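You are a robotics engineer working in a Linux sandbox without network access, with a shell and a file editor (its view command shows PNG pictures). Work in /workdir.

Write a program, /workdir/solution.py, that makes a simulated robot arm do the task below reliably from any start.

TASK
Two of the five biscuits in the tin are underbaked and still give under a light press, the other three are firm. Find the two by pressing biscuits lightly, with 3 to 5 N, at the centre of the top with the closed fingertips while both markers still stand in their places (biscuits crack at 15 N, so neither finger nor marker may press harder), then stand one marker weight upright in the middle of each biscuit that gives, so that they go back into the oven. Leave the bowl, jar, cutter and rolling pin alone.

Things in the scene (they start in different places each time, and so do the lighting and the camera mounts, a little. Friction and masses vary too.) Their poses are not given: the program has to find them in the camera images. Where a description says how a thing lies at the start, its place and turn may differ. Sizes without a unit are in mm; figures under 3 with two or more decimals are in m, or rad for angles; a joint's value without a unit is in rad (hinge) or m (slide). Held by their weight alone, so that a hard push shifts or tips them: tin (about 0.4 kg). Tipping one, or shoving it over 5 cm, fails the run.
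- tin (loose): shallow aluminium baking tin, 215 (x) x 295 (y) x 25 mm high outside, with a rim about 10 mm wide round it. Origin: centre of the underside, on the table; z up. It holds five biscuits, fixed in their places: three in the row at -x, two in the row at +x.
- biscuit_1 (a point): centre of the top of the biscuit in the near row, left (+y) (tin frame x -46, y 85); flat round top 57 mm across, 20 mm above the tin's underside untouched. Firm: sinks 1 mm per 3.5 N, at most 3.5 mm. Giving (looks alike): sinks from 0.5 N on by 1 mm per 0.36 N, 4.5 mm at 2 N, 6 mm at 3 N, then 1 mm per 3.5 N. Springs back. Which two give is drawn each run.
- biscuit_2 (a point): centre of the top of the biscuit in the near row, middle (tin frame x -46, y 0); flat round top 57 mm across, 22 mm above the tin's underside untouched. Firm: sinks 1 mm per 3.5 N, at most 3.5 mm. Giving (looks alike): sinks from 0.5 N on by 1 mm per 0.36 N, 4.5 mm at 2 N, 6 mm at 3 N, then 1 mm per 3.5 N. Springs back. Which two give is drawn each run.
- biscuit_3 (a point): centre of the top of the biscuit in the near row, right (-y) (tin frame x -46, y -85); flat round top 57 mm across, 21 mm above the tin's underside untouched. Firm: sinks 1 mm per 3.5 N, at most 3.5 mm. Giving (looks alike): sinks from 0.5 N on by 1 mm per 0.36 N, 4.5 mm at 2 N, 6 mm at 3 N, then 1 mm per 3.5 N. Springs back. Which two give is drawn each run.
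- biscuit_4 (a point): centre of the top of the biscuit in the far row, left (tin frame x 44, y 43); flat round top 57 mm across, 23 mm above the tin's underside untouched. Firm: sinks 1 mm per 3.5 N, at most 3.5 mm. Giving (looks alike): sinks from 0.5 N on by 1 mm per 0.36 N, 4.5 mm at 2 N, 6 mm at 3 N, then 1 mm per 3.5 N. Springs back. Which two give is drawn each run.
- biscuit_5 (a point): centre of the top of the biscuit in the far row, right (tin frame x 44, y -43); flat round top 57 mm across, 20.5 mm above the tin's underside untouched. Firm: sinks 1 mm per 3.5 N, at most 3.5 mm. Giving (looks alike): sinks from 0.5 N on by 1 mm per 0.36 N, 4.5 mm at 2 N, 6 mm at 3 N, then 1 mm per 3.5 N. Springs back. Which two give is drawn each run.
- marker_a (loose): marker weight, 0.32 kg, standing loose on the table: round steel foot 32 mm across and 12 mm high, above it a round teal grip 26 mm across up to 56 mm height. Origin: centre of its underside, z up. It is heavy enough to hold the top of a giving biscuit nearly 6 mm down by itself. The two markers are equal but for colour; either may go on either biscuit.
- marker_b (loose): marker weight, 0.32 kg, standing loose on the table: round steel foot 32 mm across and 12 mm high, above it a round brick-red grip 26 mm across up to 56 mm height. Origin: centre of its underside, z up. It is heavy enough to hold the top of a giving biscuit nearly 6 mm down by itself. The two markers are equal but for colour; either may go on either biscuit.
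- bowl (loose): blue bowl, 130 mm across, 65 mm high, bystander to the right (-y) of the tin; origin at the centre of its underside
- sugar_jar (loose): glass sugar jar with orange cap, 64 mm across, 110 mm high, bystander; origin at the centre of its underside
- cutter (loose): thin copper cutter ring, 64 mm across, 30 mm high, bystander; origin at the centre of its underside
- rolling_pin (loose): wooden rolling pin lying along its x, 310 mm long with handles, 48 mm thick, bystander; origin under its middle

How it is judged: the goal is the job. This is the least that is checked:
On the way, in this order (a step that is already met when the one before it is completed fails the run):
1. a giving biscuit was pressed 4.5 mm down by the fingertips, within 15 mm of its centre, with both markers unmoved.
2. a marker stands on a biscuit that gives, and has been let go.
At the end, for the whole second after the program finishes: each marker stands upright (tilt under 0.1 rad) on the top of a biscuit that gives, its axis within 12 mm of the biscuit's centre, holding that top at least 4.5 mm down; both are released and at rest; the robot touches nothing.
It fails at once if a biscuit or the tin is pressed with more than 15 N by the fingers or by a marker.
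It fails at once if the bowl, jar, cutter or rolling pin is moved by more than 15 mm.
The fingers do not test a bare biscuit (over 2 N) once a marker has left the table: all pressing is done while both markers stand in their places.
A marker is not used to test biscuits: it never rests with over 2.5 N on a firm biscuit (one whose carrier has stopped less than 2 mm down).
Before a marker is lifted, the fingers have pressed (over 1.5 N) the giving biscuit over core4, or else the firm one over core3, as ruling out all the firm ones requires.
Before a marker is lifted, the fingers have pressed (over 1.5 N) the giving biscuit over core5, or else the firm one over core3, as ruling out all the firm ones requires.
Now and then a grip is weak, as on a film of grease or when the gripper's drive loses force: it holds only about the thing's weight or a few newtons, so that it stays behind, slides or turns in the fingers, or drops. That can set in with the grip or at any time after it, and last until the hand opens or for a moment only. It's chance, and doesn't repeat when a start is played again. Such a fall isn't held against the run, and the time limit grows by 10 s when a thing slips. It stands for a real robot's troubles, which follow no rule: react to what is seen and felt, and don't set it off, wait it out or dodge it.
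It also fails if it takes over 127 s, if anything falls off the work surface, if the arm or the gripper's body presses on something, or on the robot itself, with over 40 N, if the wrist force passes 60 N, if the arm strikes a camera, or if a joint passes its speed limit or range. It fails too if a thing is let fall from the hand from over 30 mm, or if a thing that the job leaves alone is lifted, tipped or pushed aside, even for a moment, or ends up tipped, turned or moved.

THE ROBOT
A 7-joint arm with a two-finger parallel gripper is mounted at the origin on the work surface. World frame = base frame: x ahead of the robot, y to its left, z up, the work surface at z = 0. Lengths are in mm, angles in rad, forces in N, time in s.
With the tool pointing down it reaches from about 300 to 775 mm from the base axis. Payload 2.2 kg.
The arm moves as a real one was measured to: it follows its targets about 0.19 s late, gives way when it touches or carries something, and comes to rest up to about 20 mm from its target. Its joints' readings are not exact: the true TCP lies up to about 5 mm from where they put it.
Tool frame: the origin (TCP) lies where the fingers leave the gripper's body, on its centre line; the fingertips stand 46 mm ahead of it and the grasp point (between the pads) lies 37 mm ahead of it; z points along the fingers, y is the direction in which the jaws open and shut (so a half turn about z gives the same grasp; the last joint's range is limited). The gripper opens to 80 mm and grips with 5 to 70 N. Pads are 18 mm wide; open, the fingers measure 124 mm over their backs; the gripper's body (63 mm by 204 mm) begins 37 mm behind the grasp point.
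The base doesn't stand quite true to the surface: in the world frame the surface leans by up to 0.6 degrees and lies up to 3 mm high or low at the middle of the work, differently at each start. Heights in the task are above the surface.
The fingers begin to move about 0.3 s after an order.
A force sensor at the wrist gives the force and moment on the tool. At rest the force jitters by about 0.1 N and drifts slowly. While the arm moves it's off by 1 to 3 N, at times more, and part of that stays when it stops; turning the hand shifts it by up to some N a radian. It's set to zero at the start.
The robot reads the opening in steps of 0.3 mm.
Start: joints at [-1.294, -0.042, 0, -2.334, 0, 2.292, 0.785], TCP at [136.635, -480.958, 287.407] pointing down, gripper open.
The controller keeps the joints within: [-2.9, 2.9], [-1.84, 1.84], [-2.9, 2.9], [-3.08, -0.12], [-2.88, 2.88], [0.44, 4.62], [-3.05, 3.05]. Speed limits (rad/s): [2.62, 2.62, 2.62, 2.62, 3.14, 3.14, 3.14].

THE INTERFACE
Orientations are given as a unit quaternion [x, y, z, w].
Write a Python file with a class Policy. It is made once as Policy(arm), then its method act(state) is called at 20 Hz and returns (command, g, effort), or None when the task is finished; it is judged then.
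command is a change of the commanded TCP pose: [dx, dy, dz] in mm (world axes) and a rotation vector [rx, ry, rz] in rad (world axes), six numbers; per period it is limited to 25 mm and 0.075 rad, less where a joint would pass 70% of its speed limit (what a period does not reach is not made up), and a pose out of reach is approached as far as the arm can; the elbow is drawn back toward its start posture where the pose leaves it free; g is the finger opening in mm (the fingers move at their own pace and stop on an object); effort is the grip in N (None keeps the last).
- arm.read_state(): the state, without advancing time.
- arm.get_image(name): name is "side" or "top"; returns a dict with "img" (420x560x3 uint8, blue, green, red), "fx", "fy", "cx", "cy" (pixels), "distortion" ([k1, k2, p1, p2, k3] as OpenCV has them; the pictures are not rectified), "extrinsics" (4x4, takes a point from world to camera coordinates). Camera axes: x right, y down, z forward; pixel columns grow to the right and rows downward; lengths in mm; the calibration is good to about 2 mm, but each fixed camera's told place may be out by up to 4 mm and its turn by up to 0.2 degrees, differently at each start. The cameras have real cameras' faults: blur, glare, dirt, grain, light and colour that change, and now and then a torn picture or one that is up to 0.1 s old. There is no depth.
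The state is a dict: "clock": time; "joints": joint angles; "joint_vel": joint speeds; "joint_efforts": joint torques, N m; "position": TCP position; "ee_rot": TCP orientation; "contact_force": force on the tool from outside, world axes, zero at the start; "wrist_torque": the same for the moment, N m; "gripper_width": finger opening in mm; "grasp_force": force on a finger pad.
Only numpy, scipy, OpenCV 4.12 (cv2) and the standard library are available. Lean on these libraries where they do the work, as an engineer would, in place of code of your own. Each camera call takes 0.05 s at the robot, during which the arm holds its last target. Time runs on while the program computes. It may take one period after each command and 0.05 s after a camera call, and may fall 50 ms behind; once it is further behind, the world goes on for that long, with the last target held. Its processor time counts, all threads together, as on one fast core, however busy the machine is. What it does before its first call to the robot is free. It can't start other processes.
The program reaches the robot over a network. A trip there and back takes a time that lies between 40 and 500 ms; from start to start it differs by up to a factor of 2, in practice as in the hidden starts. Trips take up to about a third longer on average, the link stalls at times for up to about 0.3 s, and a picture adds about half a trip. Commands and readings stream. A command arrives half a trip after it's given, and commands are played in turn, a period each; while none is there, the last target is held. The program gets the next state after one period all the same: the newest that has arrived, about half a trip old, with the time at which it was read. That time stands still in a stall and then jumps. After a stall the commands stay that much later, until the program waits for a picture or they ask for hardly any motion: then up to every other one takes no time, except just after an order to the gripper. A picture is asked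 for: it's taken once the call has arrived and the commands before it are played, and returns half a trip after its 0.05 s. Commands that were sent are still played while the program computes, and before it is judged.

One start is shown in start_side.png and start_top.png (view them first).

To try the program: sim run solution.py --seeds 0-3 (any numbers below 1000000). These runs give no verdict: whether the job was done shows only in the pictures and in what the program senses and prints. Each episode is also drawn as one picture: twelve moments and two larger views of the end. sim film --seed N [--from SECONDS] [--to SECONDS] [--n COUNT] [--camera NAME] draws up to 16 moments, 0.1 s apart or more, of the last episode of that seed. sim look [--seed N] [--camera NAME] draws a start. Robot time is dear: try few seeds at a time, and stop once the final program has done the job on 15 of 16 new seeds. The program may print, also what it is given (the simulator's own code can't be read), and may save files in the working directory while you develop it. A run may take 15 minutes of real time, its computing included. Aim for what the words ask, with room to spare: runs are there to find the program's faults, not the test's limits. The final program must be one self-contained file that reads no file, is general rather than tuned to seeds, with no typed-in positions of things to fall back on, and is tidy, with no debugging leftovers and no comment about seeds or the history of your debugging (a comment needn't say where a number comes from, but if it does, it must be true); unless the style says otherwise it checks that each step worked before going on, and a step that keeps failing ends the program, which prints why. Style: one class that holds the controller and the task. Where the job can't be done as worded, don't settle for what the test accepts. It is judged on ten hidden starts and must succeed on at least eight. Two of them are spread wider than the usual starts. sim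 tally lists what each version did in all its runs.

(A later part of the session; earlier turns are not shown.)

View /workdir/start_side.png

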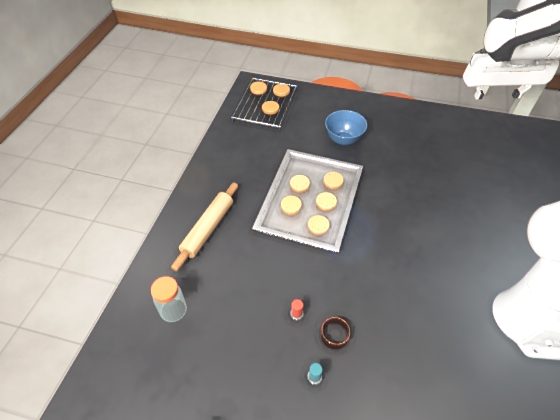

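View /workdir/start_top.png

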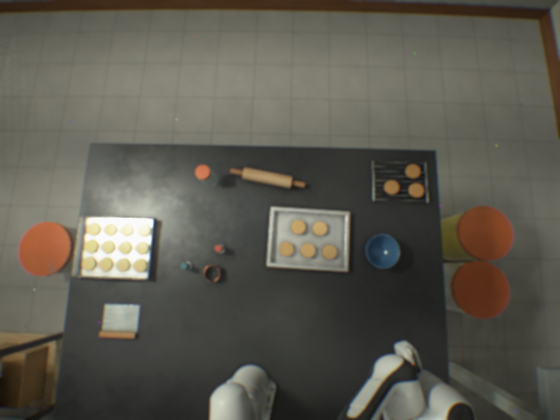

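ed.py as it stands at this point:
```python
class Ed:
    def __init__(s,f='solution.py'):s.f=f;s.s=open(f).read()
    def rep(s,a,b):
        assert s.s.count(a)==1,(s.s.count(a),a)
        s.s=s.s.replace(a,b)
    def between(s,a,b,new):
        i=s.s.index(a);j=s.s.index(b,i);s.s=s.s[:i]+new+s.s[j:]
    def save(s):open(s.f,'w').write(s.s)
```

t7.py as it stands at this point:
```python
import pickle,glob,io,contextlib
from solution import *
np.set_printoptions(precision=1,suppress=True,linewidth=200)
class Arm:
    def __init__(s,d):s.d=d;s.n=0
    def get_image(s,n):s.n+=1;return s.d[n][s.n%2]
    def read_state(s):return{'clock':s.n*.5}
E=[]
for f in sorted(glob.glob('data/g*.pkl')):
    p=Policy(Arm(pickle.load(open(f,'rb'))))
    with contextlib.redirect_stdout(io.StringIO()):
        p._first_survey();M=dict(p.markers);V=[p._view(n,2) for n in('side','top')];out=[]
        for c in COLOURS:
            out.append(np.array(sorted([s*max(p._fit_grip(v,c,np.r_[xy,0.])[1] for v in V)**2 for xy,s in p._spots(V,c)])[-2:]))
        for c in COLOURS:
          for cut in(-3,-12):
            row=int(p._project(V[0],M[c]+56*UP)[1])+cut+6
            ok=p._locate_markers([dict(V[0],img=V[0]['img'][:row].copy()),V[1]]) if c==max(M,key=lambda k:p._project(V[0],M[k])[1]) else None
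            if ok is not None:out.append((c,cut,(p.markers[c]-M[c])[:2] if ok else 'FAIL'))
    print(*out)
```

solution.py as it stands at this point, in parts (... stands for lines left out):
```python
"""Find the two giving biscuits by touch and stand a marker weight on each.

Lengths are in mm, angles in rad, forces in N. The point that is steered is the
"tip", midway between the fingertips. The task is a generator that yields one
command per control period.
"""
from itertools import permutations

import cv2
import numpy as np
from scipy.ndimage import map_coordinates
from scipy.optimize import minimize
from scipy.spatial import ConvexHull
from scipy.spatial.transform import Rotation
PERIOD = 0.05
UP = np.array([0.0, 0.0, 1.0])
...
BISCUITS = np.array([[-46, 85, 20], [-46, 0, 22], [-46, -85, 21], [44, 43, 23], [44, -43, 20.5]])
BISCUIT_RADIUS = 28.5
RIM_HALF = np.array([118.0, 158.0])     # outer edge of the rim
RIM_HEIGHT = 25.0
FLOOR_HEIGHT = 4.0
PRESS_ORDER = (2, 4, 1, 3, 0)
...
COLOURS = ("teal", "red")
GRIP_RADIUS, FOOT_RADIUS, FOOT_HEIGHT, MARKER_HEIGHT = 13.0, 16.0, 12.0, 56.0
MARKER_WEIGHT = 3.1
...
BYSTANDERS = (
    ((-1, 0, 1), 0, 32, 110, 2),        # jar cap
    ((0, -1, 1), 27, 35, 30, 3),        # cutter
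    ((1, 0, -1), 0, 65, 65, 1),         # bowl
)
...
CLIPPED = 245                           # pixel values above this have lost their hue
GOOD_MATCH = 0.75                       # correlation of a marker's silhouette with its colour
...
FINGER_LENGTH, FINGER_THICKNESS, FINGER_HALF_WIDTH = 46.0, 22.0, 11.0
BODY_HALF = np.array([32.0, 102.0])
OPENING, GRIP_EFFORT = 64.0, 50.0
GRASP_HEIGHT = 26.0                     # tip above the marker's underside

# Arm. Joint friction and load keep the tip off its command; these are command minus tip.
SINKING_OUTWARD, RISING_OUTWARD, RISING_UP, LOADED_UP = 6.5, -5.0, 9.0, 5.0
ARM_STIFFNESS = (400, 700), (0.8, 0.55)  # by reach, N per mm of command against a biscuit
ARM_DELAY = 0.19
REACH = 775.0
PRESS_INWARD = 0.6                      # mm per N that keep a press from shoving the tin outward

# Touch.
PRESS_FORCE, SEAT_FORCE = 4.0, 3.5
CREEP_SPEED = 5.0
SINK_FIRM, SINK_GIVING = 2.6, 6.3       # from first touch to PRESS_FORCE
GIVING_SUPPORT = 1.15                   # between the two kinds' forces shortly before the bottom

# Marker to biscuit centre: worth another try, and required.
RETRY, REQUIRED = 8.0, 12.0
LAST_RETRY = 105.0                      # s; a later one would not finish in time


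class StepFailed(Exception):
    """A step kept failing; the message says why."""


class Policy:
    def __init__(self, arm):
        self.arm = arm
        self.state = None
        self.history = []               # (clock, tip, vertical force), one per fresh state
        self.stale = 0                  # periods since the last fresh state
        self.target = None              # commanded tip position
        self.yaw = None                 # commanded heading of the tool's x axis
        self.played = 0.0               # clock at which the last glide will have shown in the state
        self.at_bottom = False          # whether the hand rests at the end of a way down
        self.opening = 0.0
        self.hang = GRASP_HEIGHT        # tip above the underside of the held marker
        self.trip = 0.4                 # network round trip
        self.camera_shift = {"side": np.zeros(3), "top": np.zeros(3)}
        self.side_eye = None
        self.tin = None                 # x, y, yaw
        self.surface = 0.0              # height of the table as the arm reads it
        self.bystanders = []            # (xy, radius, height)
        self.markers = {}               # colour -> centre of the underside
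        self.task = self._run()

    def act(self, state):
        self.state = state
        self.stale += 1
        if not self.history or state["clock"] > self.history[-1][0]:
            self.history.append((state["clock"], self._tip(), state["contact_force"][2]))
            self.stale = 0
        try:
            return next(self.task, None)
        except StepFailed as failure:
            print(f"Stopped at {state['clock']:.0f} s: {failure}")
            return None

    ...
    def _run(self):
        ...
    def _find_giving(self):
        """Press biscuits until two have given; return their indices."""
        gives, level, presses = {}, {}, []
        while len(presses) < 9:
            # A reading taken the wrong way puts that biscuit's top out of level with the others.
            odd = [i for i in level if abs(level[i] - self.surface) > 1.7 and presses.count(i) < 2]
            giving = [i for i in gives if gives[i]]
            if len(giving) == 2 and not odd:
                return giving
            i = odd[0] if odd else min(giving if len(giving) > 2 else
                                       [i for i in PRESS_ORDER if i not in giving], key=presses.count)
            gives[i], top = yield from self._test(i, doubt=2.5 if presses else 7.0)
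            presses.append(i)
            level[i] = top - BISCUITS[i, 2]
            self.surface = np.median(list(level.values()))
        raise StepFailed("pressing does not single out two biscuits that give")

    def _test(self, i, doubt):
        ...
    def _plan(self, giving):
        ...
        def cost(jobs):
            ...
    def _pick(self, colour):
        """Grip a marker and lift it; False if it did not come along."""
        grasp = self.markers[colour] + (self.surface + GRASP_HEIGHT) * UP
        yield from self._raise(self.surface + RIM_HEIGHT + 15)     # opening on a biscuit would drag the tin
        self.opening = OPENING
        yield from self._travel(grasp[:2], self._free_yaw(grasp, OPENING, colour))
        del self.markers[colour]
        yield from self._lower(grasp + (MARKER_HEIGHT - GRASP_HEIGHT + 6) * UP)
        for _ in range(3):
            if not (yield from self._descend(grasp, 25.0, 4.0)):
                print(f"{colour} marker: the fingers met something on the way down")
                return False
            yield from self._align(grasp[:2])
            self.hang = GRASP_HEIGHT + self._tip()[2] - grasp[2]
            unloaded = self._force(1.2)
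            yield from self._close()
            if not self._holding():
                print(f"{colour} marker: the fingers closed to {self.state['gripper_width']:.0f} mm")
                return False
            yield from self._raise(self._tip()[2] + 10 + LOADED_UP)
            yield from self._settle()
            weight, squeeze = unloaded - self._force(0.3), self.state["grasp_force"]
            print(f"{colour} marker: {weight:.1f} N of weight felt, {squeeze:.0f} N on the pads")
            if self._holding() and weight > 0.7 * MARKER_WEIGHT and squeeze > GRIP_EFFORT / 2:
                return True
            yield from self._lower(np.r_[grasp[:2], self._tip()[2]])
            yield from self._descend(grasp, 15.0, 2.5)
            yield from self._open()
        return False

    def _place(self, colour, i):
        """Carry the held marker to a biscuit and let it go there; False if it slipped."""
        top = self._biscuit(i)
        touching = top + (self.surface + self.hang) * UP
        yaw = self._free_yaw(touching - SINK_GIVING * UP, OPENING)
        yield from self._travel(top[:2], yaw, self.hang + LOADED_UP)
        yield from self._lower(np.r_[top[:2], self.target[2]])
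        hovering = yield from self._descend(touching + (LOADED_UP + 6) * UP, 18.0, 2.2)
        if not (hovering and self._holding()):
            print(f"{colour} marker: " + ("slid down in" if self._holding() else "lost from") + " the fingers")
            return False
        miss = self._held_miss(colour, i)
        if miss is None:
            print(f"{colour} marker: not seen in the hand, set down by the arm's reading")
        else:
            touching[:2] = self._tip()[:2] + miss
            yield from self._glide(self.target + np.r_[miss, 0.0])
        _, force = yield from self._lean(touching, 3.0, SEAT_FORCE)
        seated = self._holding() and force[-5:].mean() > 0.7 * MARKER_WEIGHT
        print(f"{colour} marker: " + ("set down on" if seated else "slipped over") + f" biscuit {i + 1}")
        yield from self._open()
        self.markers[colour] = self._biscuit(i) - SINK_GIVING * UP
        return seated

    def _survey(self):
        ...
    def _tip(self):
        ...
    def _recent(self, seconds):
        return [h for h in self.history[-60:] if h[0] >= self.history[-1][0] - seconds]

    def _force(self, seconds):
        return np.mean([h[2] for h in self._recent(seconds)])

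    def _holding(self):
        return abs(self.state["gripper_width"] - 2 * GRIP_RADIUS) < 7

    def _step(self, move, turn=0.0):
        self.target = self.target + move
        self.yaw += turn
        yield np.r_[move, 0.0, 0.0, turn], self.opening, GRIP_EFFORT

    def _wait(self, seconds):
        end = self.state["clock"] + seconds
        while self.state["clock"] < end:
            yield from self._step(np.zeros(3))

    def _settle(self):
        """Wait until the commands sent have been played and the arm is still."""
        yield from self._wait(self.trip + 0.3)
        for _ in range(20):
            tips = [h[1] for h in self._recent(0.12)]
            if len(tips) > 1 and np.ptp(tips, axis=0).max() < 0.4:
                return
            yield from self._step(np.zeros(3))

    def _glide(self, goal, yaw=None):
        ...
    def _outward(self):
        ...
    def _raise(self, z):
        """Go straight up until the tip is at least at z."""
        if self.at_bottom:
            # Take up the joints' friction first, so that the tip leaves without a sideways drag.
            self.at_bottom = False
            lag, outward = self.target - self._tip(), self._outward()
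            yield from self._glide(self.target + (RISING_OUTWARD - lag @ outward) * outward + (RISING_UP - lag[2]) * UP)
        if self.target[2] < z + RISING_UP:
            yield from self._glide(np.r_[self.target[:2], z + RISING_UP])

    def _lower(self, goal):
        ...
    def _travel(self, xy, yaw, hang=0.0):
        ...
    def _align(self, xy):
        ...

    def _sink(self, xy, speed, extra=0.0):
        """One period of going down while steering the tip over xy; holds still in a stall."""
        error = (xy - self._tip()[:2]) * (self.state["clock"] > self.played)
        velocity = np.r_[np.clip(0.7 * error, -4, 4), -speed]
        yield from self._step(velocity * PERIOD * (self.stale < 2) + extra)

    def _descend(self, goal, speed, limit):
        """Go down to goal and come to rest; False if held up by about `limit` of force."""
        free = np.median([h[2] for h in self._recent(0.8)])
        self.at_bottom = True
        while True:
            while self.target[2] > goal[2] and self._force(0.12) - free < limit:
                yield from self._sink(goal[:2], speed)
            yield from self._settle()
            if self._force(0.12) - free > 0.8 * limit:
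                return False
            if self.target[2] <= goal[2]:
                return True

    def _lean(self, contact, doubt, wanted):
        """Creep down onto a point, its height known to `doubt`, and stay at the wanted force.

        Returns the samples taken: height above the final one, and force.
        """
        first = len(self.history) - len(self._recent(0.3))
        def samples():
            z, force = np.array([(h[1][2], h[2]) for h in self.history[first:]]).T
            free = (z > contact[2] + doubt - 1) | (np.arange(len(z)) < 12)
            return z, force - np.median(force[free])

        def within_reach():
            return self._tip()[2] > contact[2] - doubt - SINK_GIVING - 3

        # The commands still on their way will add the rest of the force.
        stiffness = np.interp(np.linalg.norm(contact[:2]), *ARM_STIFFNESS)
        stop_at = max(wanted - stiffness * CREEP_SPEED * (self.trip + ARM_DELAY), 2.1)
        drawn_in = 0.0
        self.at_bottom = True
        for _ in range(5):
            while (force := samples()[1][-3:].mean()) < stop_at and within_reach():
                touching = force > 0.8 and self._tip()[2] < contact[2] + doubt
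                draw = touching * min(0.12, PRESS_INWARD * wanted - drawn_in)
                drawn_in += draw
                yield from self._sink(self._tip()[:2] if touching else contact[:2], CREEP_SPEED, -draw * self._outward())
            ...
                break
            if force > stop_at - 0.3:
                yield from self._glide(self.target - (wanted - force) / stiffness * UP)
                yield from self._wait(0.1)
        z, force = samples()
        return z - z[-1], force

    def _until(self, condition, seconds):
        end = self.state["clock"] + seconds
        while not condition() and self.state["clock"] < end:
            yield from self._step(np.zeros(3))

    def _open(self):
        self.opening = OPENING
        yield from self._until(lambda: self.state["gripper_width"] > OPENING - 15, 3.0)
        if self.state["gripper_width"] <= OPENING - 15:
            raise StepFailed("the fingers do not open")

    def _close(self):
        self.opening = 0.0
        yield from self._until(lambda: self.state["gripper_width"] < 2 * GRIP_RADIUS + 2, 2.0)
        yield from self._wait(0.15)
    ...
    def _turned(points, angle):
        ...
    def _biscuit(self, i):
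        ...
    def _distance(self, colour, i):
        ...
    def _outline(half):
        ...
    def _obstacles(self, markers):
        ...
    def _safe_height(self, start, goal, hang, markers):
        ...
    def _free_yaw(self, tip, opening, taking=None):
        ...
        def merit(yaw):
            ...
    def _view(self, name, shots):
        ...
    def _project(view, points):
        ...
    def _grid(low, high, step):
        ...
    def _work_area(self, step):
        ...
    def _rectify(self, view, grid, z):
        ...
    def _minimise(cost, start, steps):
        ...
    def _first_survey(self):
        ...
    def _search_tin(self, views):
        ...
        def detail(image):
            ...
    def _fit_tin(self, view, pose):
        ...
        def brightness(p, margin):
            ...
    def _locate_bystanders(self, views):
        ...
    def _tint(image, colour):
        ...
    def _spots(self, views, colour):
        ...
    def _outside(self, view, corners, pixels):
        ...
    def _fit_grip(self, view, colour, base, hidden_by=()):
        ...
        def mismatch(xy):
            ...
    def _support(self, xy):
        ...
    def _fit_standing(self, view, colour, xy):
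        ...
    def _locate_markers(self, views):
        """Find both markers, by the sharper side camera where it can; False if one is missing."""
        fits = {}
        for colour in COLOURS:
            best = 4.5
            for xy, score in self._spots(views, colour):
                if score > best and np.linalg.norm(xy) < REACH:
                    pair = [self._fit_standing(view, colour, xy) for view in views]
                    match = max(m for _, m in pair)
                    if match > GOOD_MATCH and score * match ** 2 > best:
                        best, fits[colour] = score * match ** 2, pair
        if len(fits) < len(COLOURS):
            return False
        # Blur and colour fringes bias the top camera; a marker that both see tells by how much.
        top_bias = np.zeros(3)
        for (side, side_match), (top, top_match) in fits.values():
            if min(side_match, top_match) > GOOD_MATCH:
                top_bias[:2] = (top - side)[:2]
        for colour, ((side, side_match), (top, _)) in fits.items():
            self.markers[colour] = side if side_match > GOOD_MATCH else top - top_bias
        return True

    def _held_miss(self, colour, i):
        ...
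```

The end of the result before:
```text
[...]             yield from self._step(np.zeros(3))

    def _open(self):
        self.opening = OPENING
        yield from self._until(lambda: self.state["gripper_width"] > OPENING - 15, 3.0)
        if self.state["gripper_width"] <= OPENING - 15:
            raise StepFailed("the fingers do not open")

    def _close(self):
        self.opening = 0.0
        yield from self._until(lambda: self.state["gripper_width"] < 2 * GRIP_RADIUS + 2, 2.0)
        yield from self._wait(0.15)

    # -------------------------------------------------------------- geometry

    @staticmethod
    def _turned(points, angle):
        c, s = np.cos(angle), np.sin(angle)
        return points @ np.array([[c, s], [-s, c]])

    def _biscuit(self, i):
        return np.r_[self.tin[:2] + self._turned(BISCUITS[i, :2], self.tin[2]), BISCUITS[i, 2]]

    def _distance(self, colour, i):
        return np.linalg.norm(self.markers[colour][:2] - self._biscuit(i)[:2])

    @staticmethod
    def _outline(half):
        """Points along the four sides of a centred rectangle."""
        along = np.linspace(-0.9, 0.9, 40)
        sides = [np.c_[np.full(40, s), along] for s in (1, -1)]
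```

```bash
cd /workdir; python3 - <<'E'
from ed import Ed
e=Ed()
e.rep("best = 4.5","best = 3.0")
e.rep("LAST_RETRY = 105.0","LAST_RETRY = 100.0")
e.between("    def _descend","    def _lean",'''    def _descend(self, goal, speed, limit):
        """Go down to goal and come to rest; False if held up by clearly more than `limit` of force."""
        self.at_bottom = True
        while True:
            free = np.median([h.force for h in self._recent(0.7)])
            while self.target[2] > goal[2] and self._force(0.12) - free < limit:
                yield from self._sink(goal[:2], speed)
            yield from self._settle()
            if self._force(0.12) - free > limit + 0.5:
                return False
            if self.target[2] <= goal[2]:
                return True

''')
e.rep("* UP, 18.0, 2.2)","* UP, 15.0, 2.2)")
e.rep("from itertools import permutations\n","from collections import namedtuple\nfrom itertools import permutations\n")
e.rep('''

class StepFailed''','''
Reading = namedtuple("Reading", "clock tip force squeeze")      # force is the vertical one


class StepFailed''')
e.rep("# (clock, tip, vertical force), one per fresh state","# one Reading per fresh state")
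e.rep('state["clock"] > self.history[-1][0]:','state["clock"] > self.history[-1].clock:')
e.rep('self.history.append((state["clock"], self._tip(), state["contact_force"][2]))','self.history.append(Reading(state["clock"], self._tip(), state["contact_force"][2], state["grasp_force"]))')
e.rep("h[0] >= self.history[-1][0] - seconds","h.clock >= self.history[-1].clock - seconds")
e.rep("np.mean([h[2] for","np.mean([h.force for")
e.rep("[h[1] for h in","[h.tip for h in")
e.rep("(h[1][2], h[2])","(h.tip[2], h.force)")
e.rep('''weight, squeeze = unloaded - self._force(0.3), self.state["grasp_force"]''','''weight, squeeze = unloaded - self._force(0.3), min(h.squeeze for h in self._recent(1.0))''')
e.rep('''            i = odd[0] if odd else min(giving if len(giving) > 2 else
                                       [i for i in PRESS_ORDER if i not in giving], key=presses.count)
''','''            in_question = giving if len(giving) > 2 else [i for i in PRESS_ORDER if i not in giving]
            i = min(odd or in_question, key=presses.count)
''')
e.rep('''            yield from self._glide(self.target + (RISING_OUTWARD - lag @ outward) * outward + (RISING_UP - lag[2]) * UP)''','''            slack = (RISING_OUTWARD - lag @ outward) * outward + (RISING_UP - lag[2]) * UP
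            yield from self._glide(self.target + slack)''')
e.rep('''                yield from self._sink(self._tip()[:2] if touching else contact[:2], CREEP_SPEED, -draw * self._outward())''','''                over = self._tip() if touching else contact
                yield from self._sink(over[:2], CREEP_SPEED, -draw * self._outward())''')
e.between("    def _wait(self","    def _settle",'''    def _until(self, condition, seconds):
        """Hold still until the condition is met, for `seconds` at most."""
        end = self.state["clock"] + seconds
        while not condition() and self.state["clock"] < end:
            yield from self._step(np.zeros(3))

    def _wait(self, seconds):
        yield from self._until(lambda: False, seconds)

''')
i=e.s.rindex("    def _until");j=e.s.index("    def _open(");e.s=e.s[:i]+e.s[j:]
e.rep("ARM_STIFFNESS = (400, 700), (0.8, 0.55)  # by","ARM_STIFFNESS = (400, 700), (0.8, 0.55)     # by")
e.rep("PRESS_INWARD = 0.6                      # mm","PRESS_INWARD = 0.6                          # mm")
e.save()
E
python3 t7.py | grep -c FAIL; awk 'length>120' solution.py; sim run solution.py --seeds 100-103
```

```text
1
seed 100: ran (74.23 s, 0.47 s of it while the program computed)
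  peaks (forces smoothed over 0.04 s; joint_speed as a share of its limit): {'wrist_N': 4.73, 'joint_speed': 0.36}
  printed:
    biscuit 3: pressed with 4.0 N, 0.5 N on the way, 0.2 mm off centre
    biscuit 5: pressed with 4.1 N, 1.9 N on the way, 0.7 mm off centre
    biscuit 2: pressed with 3.8 N, 0.5 N on the way, 1.5 mm off centre
    biscuit 4: pressed with 3.8 N, 1.6 N on the way, 0.8 mm off centre
    red marker: 3.4 N of weight felt, 50 N on the pads
    red marker: set down on biscuit 5
    teal marker: 2.8 N of weight felt, 50 N on the pads
    teal marker: set down on biscuit 4
    Done: teal marker stands on biscuit 4, 0.4 mm off centre
    Done: red marker stands on biscuit 5, 2.2 mm off centre
seed 101: ran (67.27 s, 0.47 s of it while the program computed)
  peaks (forces smoothed over 0.04 s; joint_speed as a share of its limit): {'wrist_N': 4.6, 'joint_speed': 0.33}
  printed:
    biscuit 3: pressed with 4.0 N, 1.9 N on the way, 0.2 mm off centre
    biscuit 5: pressed with 3.7 N, 1.8 N on the way, 1.5 mm off centre
    red marker: 3.1 N of weight felt, 50 N on the pads
    red marker: set down on biscuit 3
    teal marker: 3.4 N of weight felt, 50 N on the pads
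    teal marker: set down on biscuit 5
    Done: teal marker stands on biscuit 5, 0.7 mm off centre
    Done: red marker stands on biscuit 3, 1.4 mm off centre
seed 102: ran (84.22 s, 0.49 s of it while the program computed)
  peaks (forces smoothed over 0.04 s; joint_speed as a share of its limit): {'wrist_N': 4.99, 'joint_speed': 0.39}
  printed:
    biscuit 3: pressed with 3.5 N, 1.9 N on the way, 0.3 mm off centre
    biscuit 5: pressed with 4.5 N, 0.4 N on the way, 0.7 mm off centre
    biscuit 2: pressed with 4.5 N, 0.7 N on the way, 1.5 mm off centre
    biscuit 4: pressed with 4.2 N, 0.5 N on the way, 0.7 mm off centre
    biscuit 1: pressed with 4.2 N, 2.0 N on the way, 1.7 mm off centre
    red marker: 3.1 N of weight felt, 50 N on the pads
    red marker: set down on biscuit 3
    teal marker: 3.3 N of weight felt, 50 N on the pads
    teal marker: set down on biscuit 1
    Done: teal marker stands on biscuit 1, 1.3 mm off centre
    Done: red marker stands on biscuit 3, 4.4 mm off centre
seed 103: ran (78.95 s, 0.48 s of it while the program computed)
  peaks (forces smoothed over 0.04 s; joint_speed as a share of its limit): {'wrist_N': 5.13, 'joint_speed': 0.34}
  printed:
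    biscuit 3: pressed with 4.3 N, 0.3 N on the way, 0.2 mm off centre
    biscuit 5: pressed with 4.3 N, 2.1 N on the way, 0.8 mm off centre
    biscuit 2: pressed with 3.7 N, 0.5 N on the way, 1.8 mm off centre
    biscuit 4: pressed with 3.4 N, 0.5 N on the way, 0.6 mm off centre
    biscuit 1: pressed with 4.1 N, 1.6 N on the way, 1.6 mm off centre
    teal marker: 3.5 N of weight felt, 50 N on the pads
    teal marker: not seen in the hand, set down by the arm's reading
    teal marker: set down on biscuit 5
    red marker: 3.1 N of weight felt, 50 N on the pads
    red marker: set down on biscuit 1
    Done: teal marker stands on biscuit 5, 1.3 mm off centre
    Done: red marker stands on biscuit 1, 1.8 mm off centre
seed 100 drawn, picture: /workdir/pics/film_38_100.png
seed 101 drawn, picture: /workdir/pics/film_38_101.png
seed 102 drawn, picture: /workdir/pics/film_38_102.png
seed 103 drawn, picture: /workdir/pics/film_38_103.png
4 run
```

```bash
cd /workdir; sim run solution.py --seeds 104-109 | grep -v "drawn\|printed\|set down on"
```

View /workdir/pics/film_38_103.png

```text
seed 104: ran (72.44 s, 0.47 s of it while the program computed)
  peaks (forces smoothed over 0.04 s; joint_speed as a share of its limit): {'wrist_N': 4.52, 'joint_speed': 0.31}
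    biscuit 3: pressed with 3.9 N, 0.6 N on the way, 0.0 mm off centre
    biscuit 5: pressed with 3.5 N, 0.4 N on the way, 0.8 mm off centre
    biscuit 2: pressed with 3.3 N, 2.0 N on the way, 1.7 mm off centre
    biscuit 4: pressed with 4.3 N, 2.0 N on the way, 0.5 mm off centre
    teal marker: 3.3 N of weight felt, 50 N on the pads
    red marker: 3.8 N of weight felt, 50 N on the pads
    Done: teal marker stands on biscuit 2, 1.9 mm off centre
    Done: red marker stands on biscuit 4, 4.7 mm off centre
seed 105: ran (68.97 s, 0.48 s of it while the program computed)
  peaks (forces smoothed over 0.04 s; joint_speed as a share of its limit): {'wrist_N': 4.87, 'joint_speed': 0.43}
    biscuit 3: pressed with 3.9 N, 2.0 N on the way, 0.1 mm off centre
    biscuit 5: pressed with 4.1 N, 0.7 N on the way, 1.1 mm off centre
    biscuit 2: pressed with 3.7 N, 1.7 N on the way, 1.8 mm off centre
    red marker: 3.2 N of weight felt, 50 N on the pads
    teal marker: 3.3 N of weight felt, 50 N on the pads
    Done: teal marker stands on biscuit 2, 1.6 mm off centre
    Done: red marker stands on biscuit 3, 0.8 mm off centre
seed 106: ran (75.93 s, 0.47 s of it while the program computed)
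  peaks (forces smoothed over 0.04 s; joint_speed as a share of its limit): {'wrist_N': 4.69, 'joint_speed': 0.33}
    biscuit 3: pressed with 3.8 N, 0.4 N on the way, 1.3 mm off centre
    biscuit 5: pressed with 3.5 N, 0.4 N on the way, 0.9 mm off centre
    biscuit 2: pressed with 4.4 N, 2.0 N on the way, 1.9 mm off centre
    biscuit 4: pressed with 4.1 N, 1.9 N on the way, 0.3 mm off centre
    teal marker: 3.0 N of weight felt, 50 N on the pads
    red marker: 3.3 N of weight felt, 50 N on the pads
    Done: teal marker stands on biscuit 2, 2.9 mm off centre
    Done: red marker stands on biscuit 4, 5.3 mm off centre
seed 107: ran (72.89 s, 0.49 s of it while the program computed)
  peaks (forces smoothed over 0.04 s; joint_speed as a share of its limit): {'wrist_N': 5.16, 'joint_speed': 0.29}
    biscuit 3: pressed with 4.0 N, 0.6 N on the way, 0.3 mm off centre
    biscuit 5: pressed with 4.0 N, 1.7 N on the way, 0.9 mm off centre
    biscuit 2: pressed with 4.1 N, 0.5 N on the way, 2.0 mm off centre
    biscuit 4: pressed with 3.9 N, 1.9 N on the way, 0.7 mm off centre
    red marker: 3.6 N of weight felt, 50 N on the pads
    teal marker: 3.4 N of weight felt, 50 N on the pads
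    Done: teal marker stands on biscuit 4, 0.8 mm off centre
    Done: red marker stands on biscuit 5, 0.3 mm off centre
seed 108: ran (76.7 s, 0.45 s of it while the program computed)
  peaks (forces smoothed over 0.04 s; joint_speed as a share of its limit): {'wrist_N': 5.32, 'joint_speed': 0.27}
    biscuit 3: pressed with 3.9 N, 0.3 N on the way, 0.5 mm off centre
    biscuit 5: pressed with 3.5 N, 0.5 N on the way, 0.9 mm off centre
    biscuit 2: pressed with 3.9 N, 0.5 N on the way, 1.8 mm off centre
    biscuit 4: pressed with 3.8 N, 1.8 N on the way, 0.6 mm off centre
    biscuit 1: pressed with 4.0 N, 1.7 N on the way, 1.6 mm off centre
    red marker: 2.7 N of weight felt, 50 N on the pads
    teal marker: 3.2 N of weight felt, 50 N on the pads
    Done: teal marker stands on biscuit 1, 0.8 mm off centre
    Done: red marker stands on biscuit 4, 1.8 mm off centre
seed 109: ran (79.74 s, 0.43 s of it while the program computed)
  peaks (forces smoothed over 0.04 s; joint_speed as a share of its limit): {'wrist_N': 5.01, 'joint_speed': 0.28}
    biscuit 3: pressed with 3.7 N, 1.8 N on the way, 0.1 mm off centre
    biscuit 5: pressed with 4.2 N, 0.4 N on the way, 0.8 mm off centre
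    biscuit 2: pressed with 4.1 N, 0.5 N on the way, 1.8 mm off centre
    biscuit 4: pressed with 4.0 N, 1.6 N on the way, 0.8 mm off centre
    teal marker: 3.6 N of weight felt, 50 N on the pads
    red marker: 0.8 N of weight felt, 14 N on the pads
    red marker: 3.5 N of weight felt, 50 N on the pads
    Done: teal marker stands on biscuit 3, 2.3 mm off centre
    Done: red marker stands on biscuit 4, 1.1 mm off centre
6 run
```

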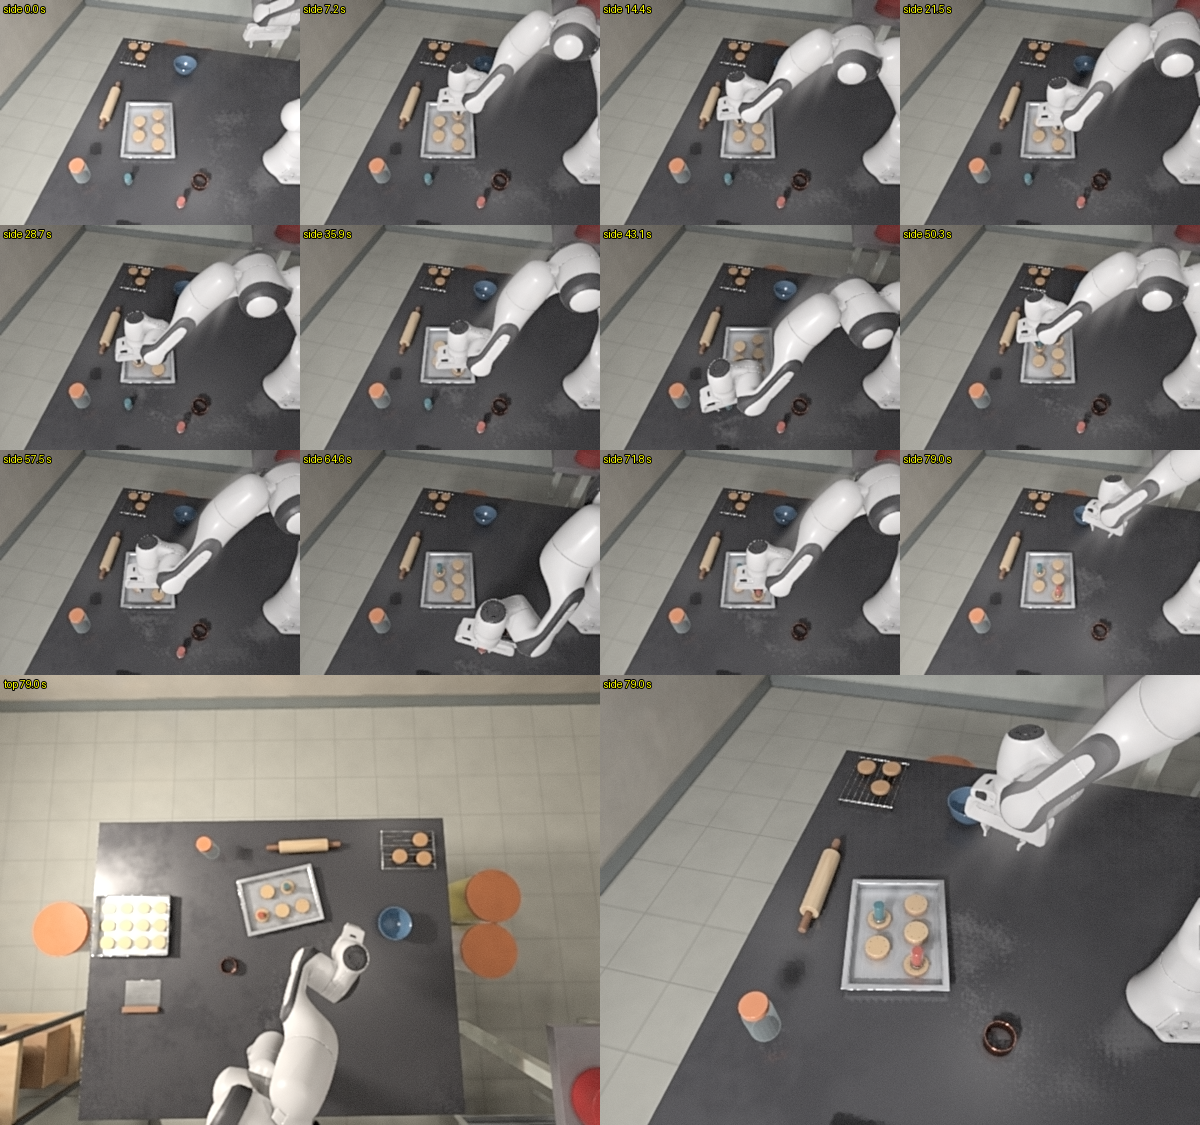

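```bash
cd /workdir; sim run solution.py --seeds 110-115 | grep -v "drawn\|printed\|set down on"; sim tally; python3 - <<'E'
import cv2,glob,numpy as np
ims=[cv2.imread(glob.glob('pics/film_*_%d.png'%s)[0])[770:1080,720:1100] for s in range(100,116)]
cv2.imwrite('m.png',np.vstack([np.hstack(ims[i:i+4]) for i in range(0,16,4)]))
E
```

View /workdir/m.png

```text
seed 110: ran (79.65 s, 0.47 s of it while the program computed)
  peaks (forces smoothed over 0.04 s; joint_speed as a share of its limit): {'wrist_N': 4.77, 'joint_speed': 0.28}
    biscuit 3: pressed with 3.9 N, 0.4 N on the way, 0.2 mm off centre
    biscuit 5: pressed with 3.4 N, 0.3 N on the way, 0.9 mm off centre
    biscuit 2: pressed with 3.9 N, 1.9 N on the way, 1.7 mm off centre
    biscuit 4: pressed with 3.5 N, 0.2 N on the way, 1.1 mm off centre
    biscuit 1: pressed with 3.7 N, 1.7 N on the way, 1.6 mm off centre
    red marker: 3.5 N of weight felt, 50 N on the pads
    teal marker: 3.5 N of weight felt, 50 N on the pads
    Done: teal marker stands on biscuit 1, 1.2 mm off centre
    Done: red marker stands on biscuit 2, 1.4 mm off centre
seed 111: ran (79.55 s, 0.48 s of it while the program computed)
  peaks (forces smoothed over 0.04 s; joint_speed as a share of its limit): {'wrist_N': 4.3, 'joint_speed': 0.33}
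    biscuit 3: pressed with 3.9 N, 2.1 N on the way, 1.4 mm off centre
    biscuit 5: pressed with 3.6 N, -0.0 N on the way, 1.0 mm off centre
    biscuit 2: pressed with 4.2 N, 0.6 N on the way, 2.0 mm off centre
    biscuit 4: pressed with 3.3 N, 0.3 N on the way, 0.8 mm off centre
    biscuit 1: pressed with 3.9 N, 1.8 N on the way, 1.6 mm off centre
    teal marker: 3.6 N of weight felt, 50 N on the pads
    red marker: 3.4 N of weight felt, 50 N on the pads
    Done: teal marker stands on biscuit 3, 1.4 mm off centre
    Done: red marker stands on biscuit 1, 3.2 mm off centre
seed 112: ran (76.52 s, 0.47 s of it while the program computed)
  peaks (forces smoothed over 0.04 s; joint_speed as a share of its limit): {'wrist_N': 4.78, 'joint_speed': 0.27}
    biscuit 3: pressed with 4.1 N, 0.4 N on the way, 0.2 mm off centre
    biscuit 5: pressed with 3.8 N, 1.8 N on the way, 0.8 mm off centre
    biscuit 2: pressed with 4.4 N, 0.3 N on the way, 1.5 mm off centre
    biscuit 4: pressed with 3.6 N, 0.7 N on the way, 0.4 mm off centre
    biscuit 1: pressed with 4.1 N, 1.7 N on the way, 1.5 mm off centre
    red marker: 2.9 N of weight felt, 50 N on the pads
    teal marker: 3.7 N of weight felt, 50 N on the pads
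    Done: teal marker stands on biscuit 1, 2.7 mm off centre
    Done: red marker stands on biscuit 5, 1.2 mm off centre
seed 113: ran (83.52 s, 0.48 s of it while the program computed)
  peaks (forces smoothed over 0.04 s; joint_speed as a share of its limit): {'wrist_N': 4.87, 'joint_speed': 0.33}
    biscuit 3: pressed with 3.9 N, 0.3 N on the way, 0.2 mm off centre
    biscuit 5: pressed with 4.1 N, 0.4 N on the way, 0.9 mm off centre
    biscuit 2: pressed with 3.9 N, 0.5 N on the way, 1.8 mm off centre
    biscuit 4: pressed with 4.0 N, 1.9 N on the way, 0.7 mm off centre
    biscuit 1: pressed with 3.5 N, 1.7 N on the way, 1.8 mm off centre
    teal marker: 3.7 N of weight felt, 50 N on the pads
    red marker: 3.3 N of weight felt, 50 N on the pads
    Done: teal marker stands on biscuit 4, 4.9 mm off centre
    Done: red marker stands on biscuit 1, 0.7 mm off centre
seed 114: ran (71.78 s, 0.48 s of it while the program computed)
  peaks (forces smoothed over 0.04 s; joint_speed as a share of its limit): {'wrist_N': 4.43, 'joint_speed': 0.29}
    biscuit 3: pressed with 3.9 N, 1.7 N on the way, 0.8 mm off centre
    biscuit 5: pressed with 3.8 N, 0.7 N on the way, 1.3 mm off centre
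    biscuit 2: pressed with 4.1 N, 0.5 N on the way, 2.2 mm off centre
    biscuit 4: pressed with 4.2 N, 1.9 N on the way, 0.6 mm off centre
    red marker: 3.3 N of weight felt, 50 N on the pads
    teal marker: 3.1 N of weight felt, 50 N on the pads
    Done: teal marker stands on biscuit 4, 1.3 mm off centre
    Done: red marker stands on biscuit 3, 1.9 mm off centre
seed 115: ran (79.9 s, 0.47 s of it while the program computed)
  peaks (forces smoothed over 0.04 s; joint_speed as a share of its limit): {'wrist_N': 4.99, 'joint_speed': 0.28}
    biscuit 3: pressed with 3.8 N, 0.3 N on the way, 0.4 mm off centre
    biscuit 5: pressed with 3.3 N, 0.5 N on the way, 0.8 mm off centre
    biscuit 2: pressed with 4.2 N, 1.6 N on the way, 1.9 mm off centre
    biscuit 4: pressed with 4.1 N, 0.5 N on the way, 0.8 mm off centre
    biscuit 1: pressed with 4.5 N, 1.8 N on the way, 1.9 mm off centre
    red marker: 3.6 N of weight felt, 50 N on the pads
    teal marker: 3.6 N of weight felt, 50 N on the pads
    Done: teal marker stands on biscuit 1, 1.8 mm off centre
    Done: red marker stands on biscuit 2, 1.7 mm off centre
6 run
version 1, grab.py: 2 runs, on seeds 0-1; peak wrist force 0 N, highest fall 0 mm, largest shift of a thing to be left alone 0 mm
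version 2, grab.py: 12 runs, on seeds 2-13; peak wrist force 0 N, highest fall 0 mm, largest shift of a thing to be left alone 0 mm
version 3, exp1.py: 2 runs, on seeds 0-1; peak wrist force 6 N, highest fall 0 mm, largest shift of a thing to be left alone 14 mm
version 4, dev.py: 3 runs, on seeds 0-2; peak wrist force 6 N, highest fall 0 mm, largest shift of a thing to be left alone 12 mm
version 5, dev.py: 3 runs, on seeds 0-2; peak wrist force 6 N, highest fall 0 mm, largest shift of a thing to be left alone 21 mm
version 6, dev.py: 8 runs, on seeds 2-9; peak wrist force 5 N, highest fall 0 mm, largest shift of a thing to be left alone 0 mm
version 7, dev.py: 4 runs, on seeds 10-13; peak wrist force 7 N, highest fall 21 mm, largest shift of a thing to be left alone 26 mm
version 8, solution.py as it stands: 16 runs, on seeds 100-115; peak wrist force 5 N, highest fall 0 mm, largest shift of a thing to be left alone 1 mm
```

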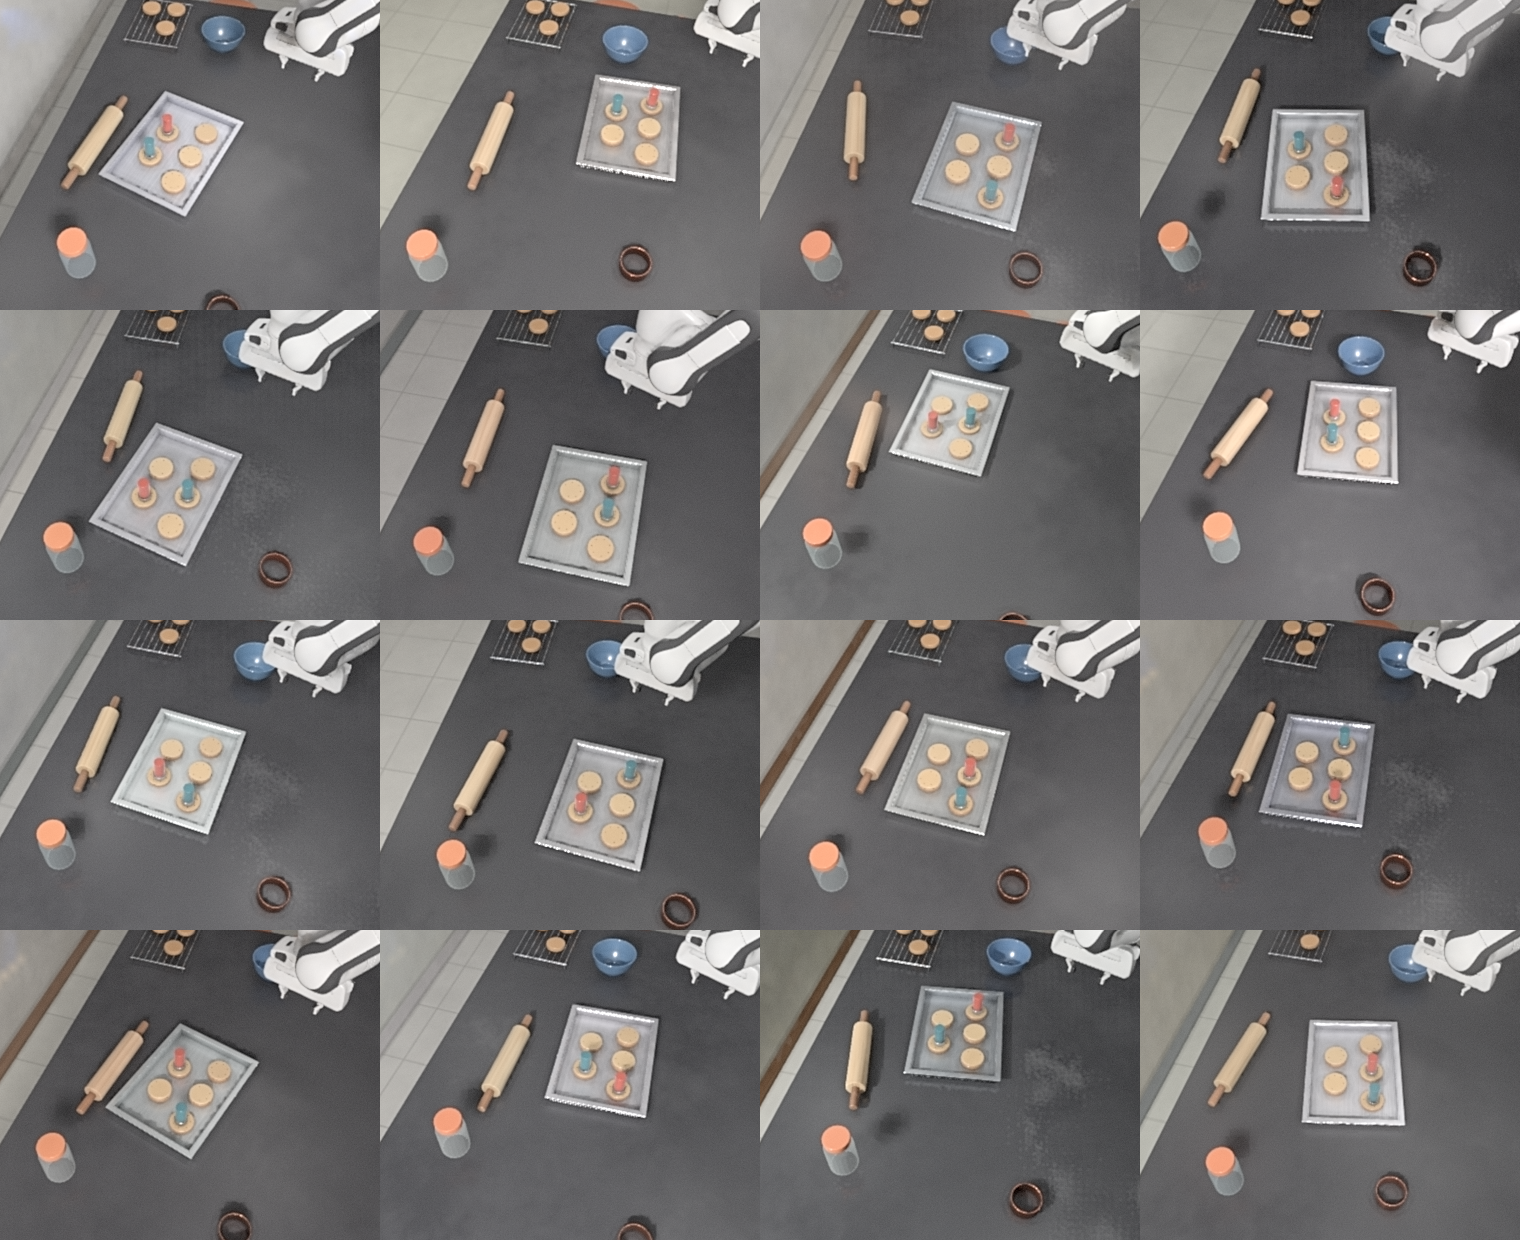

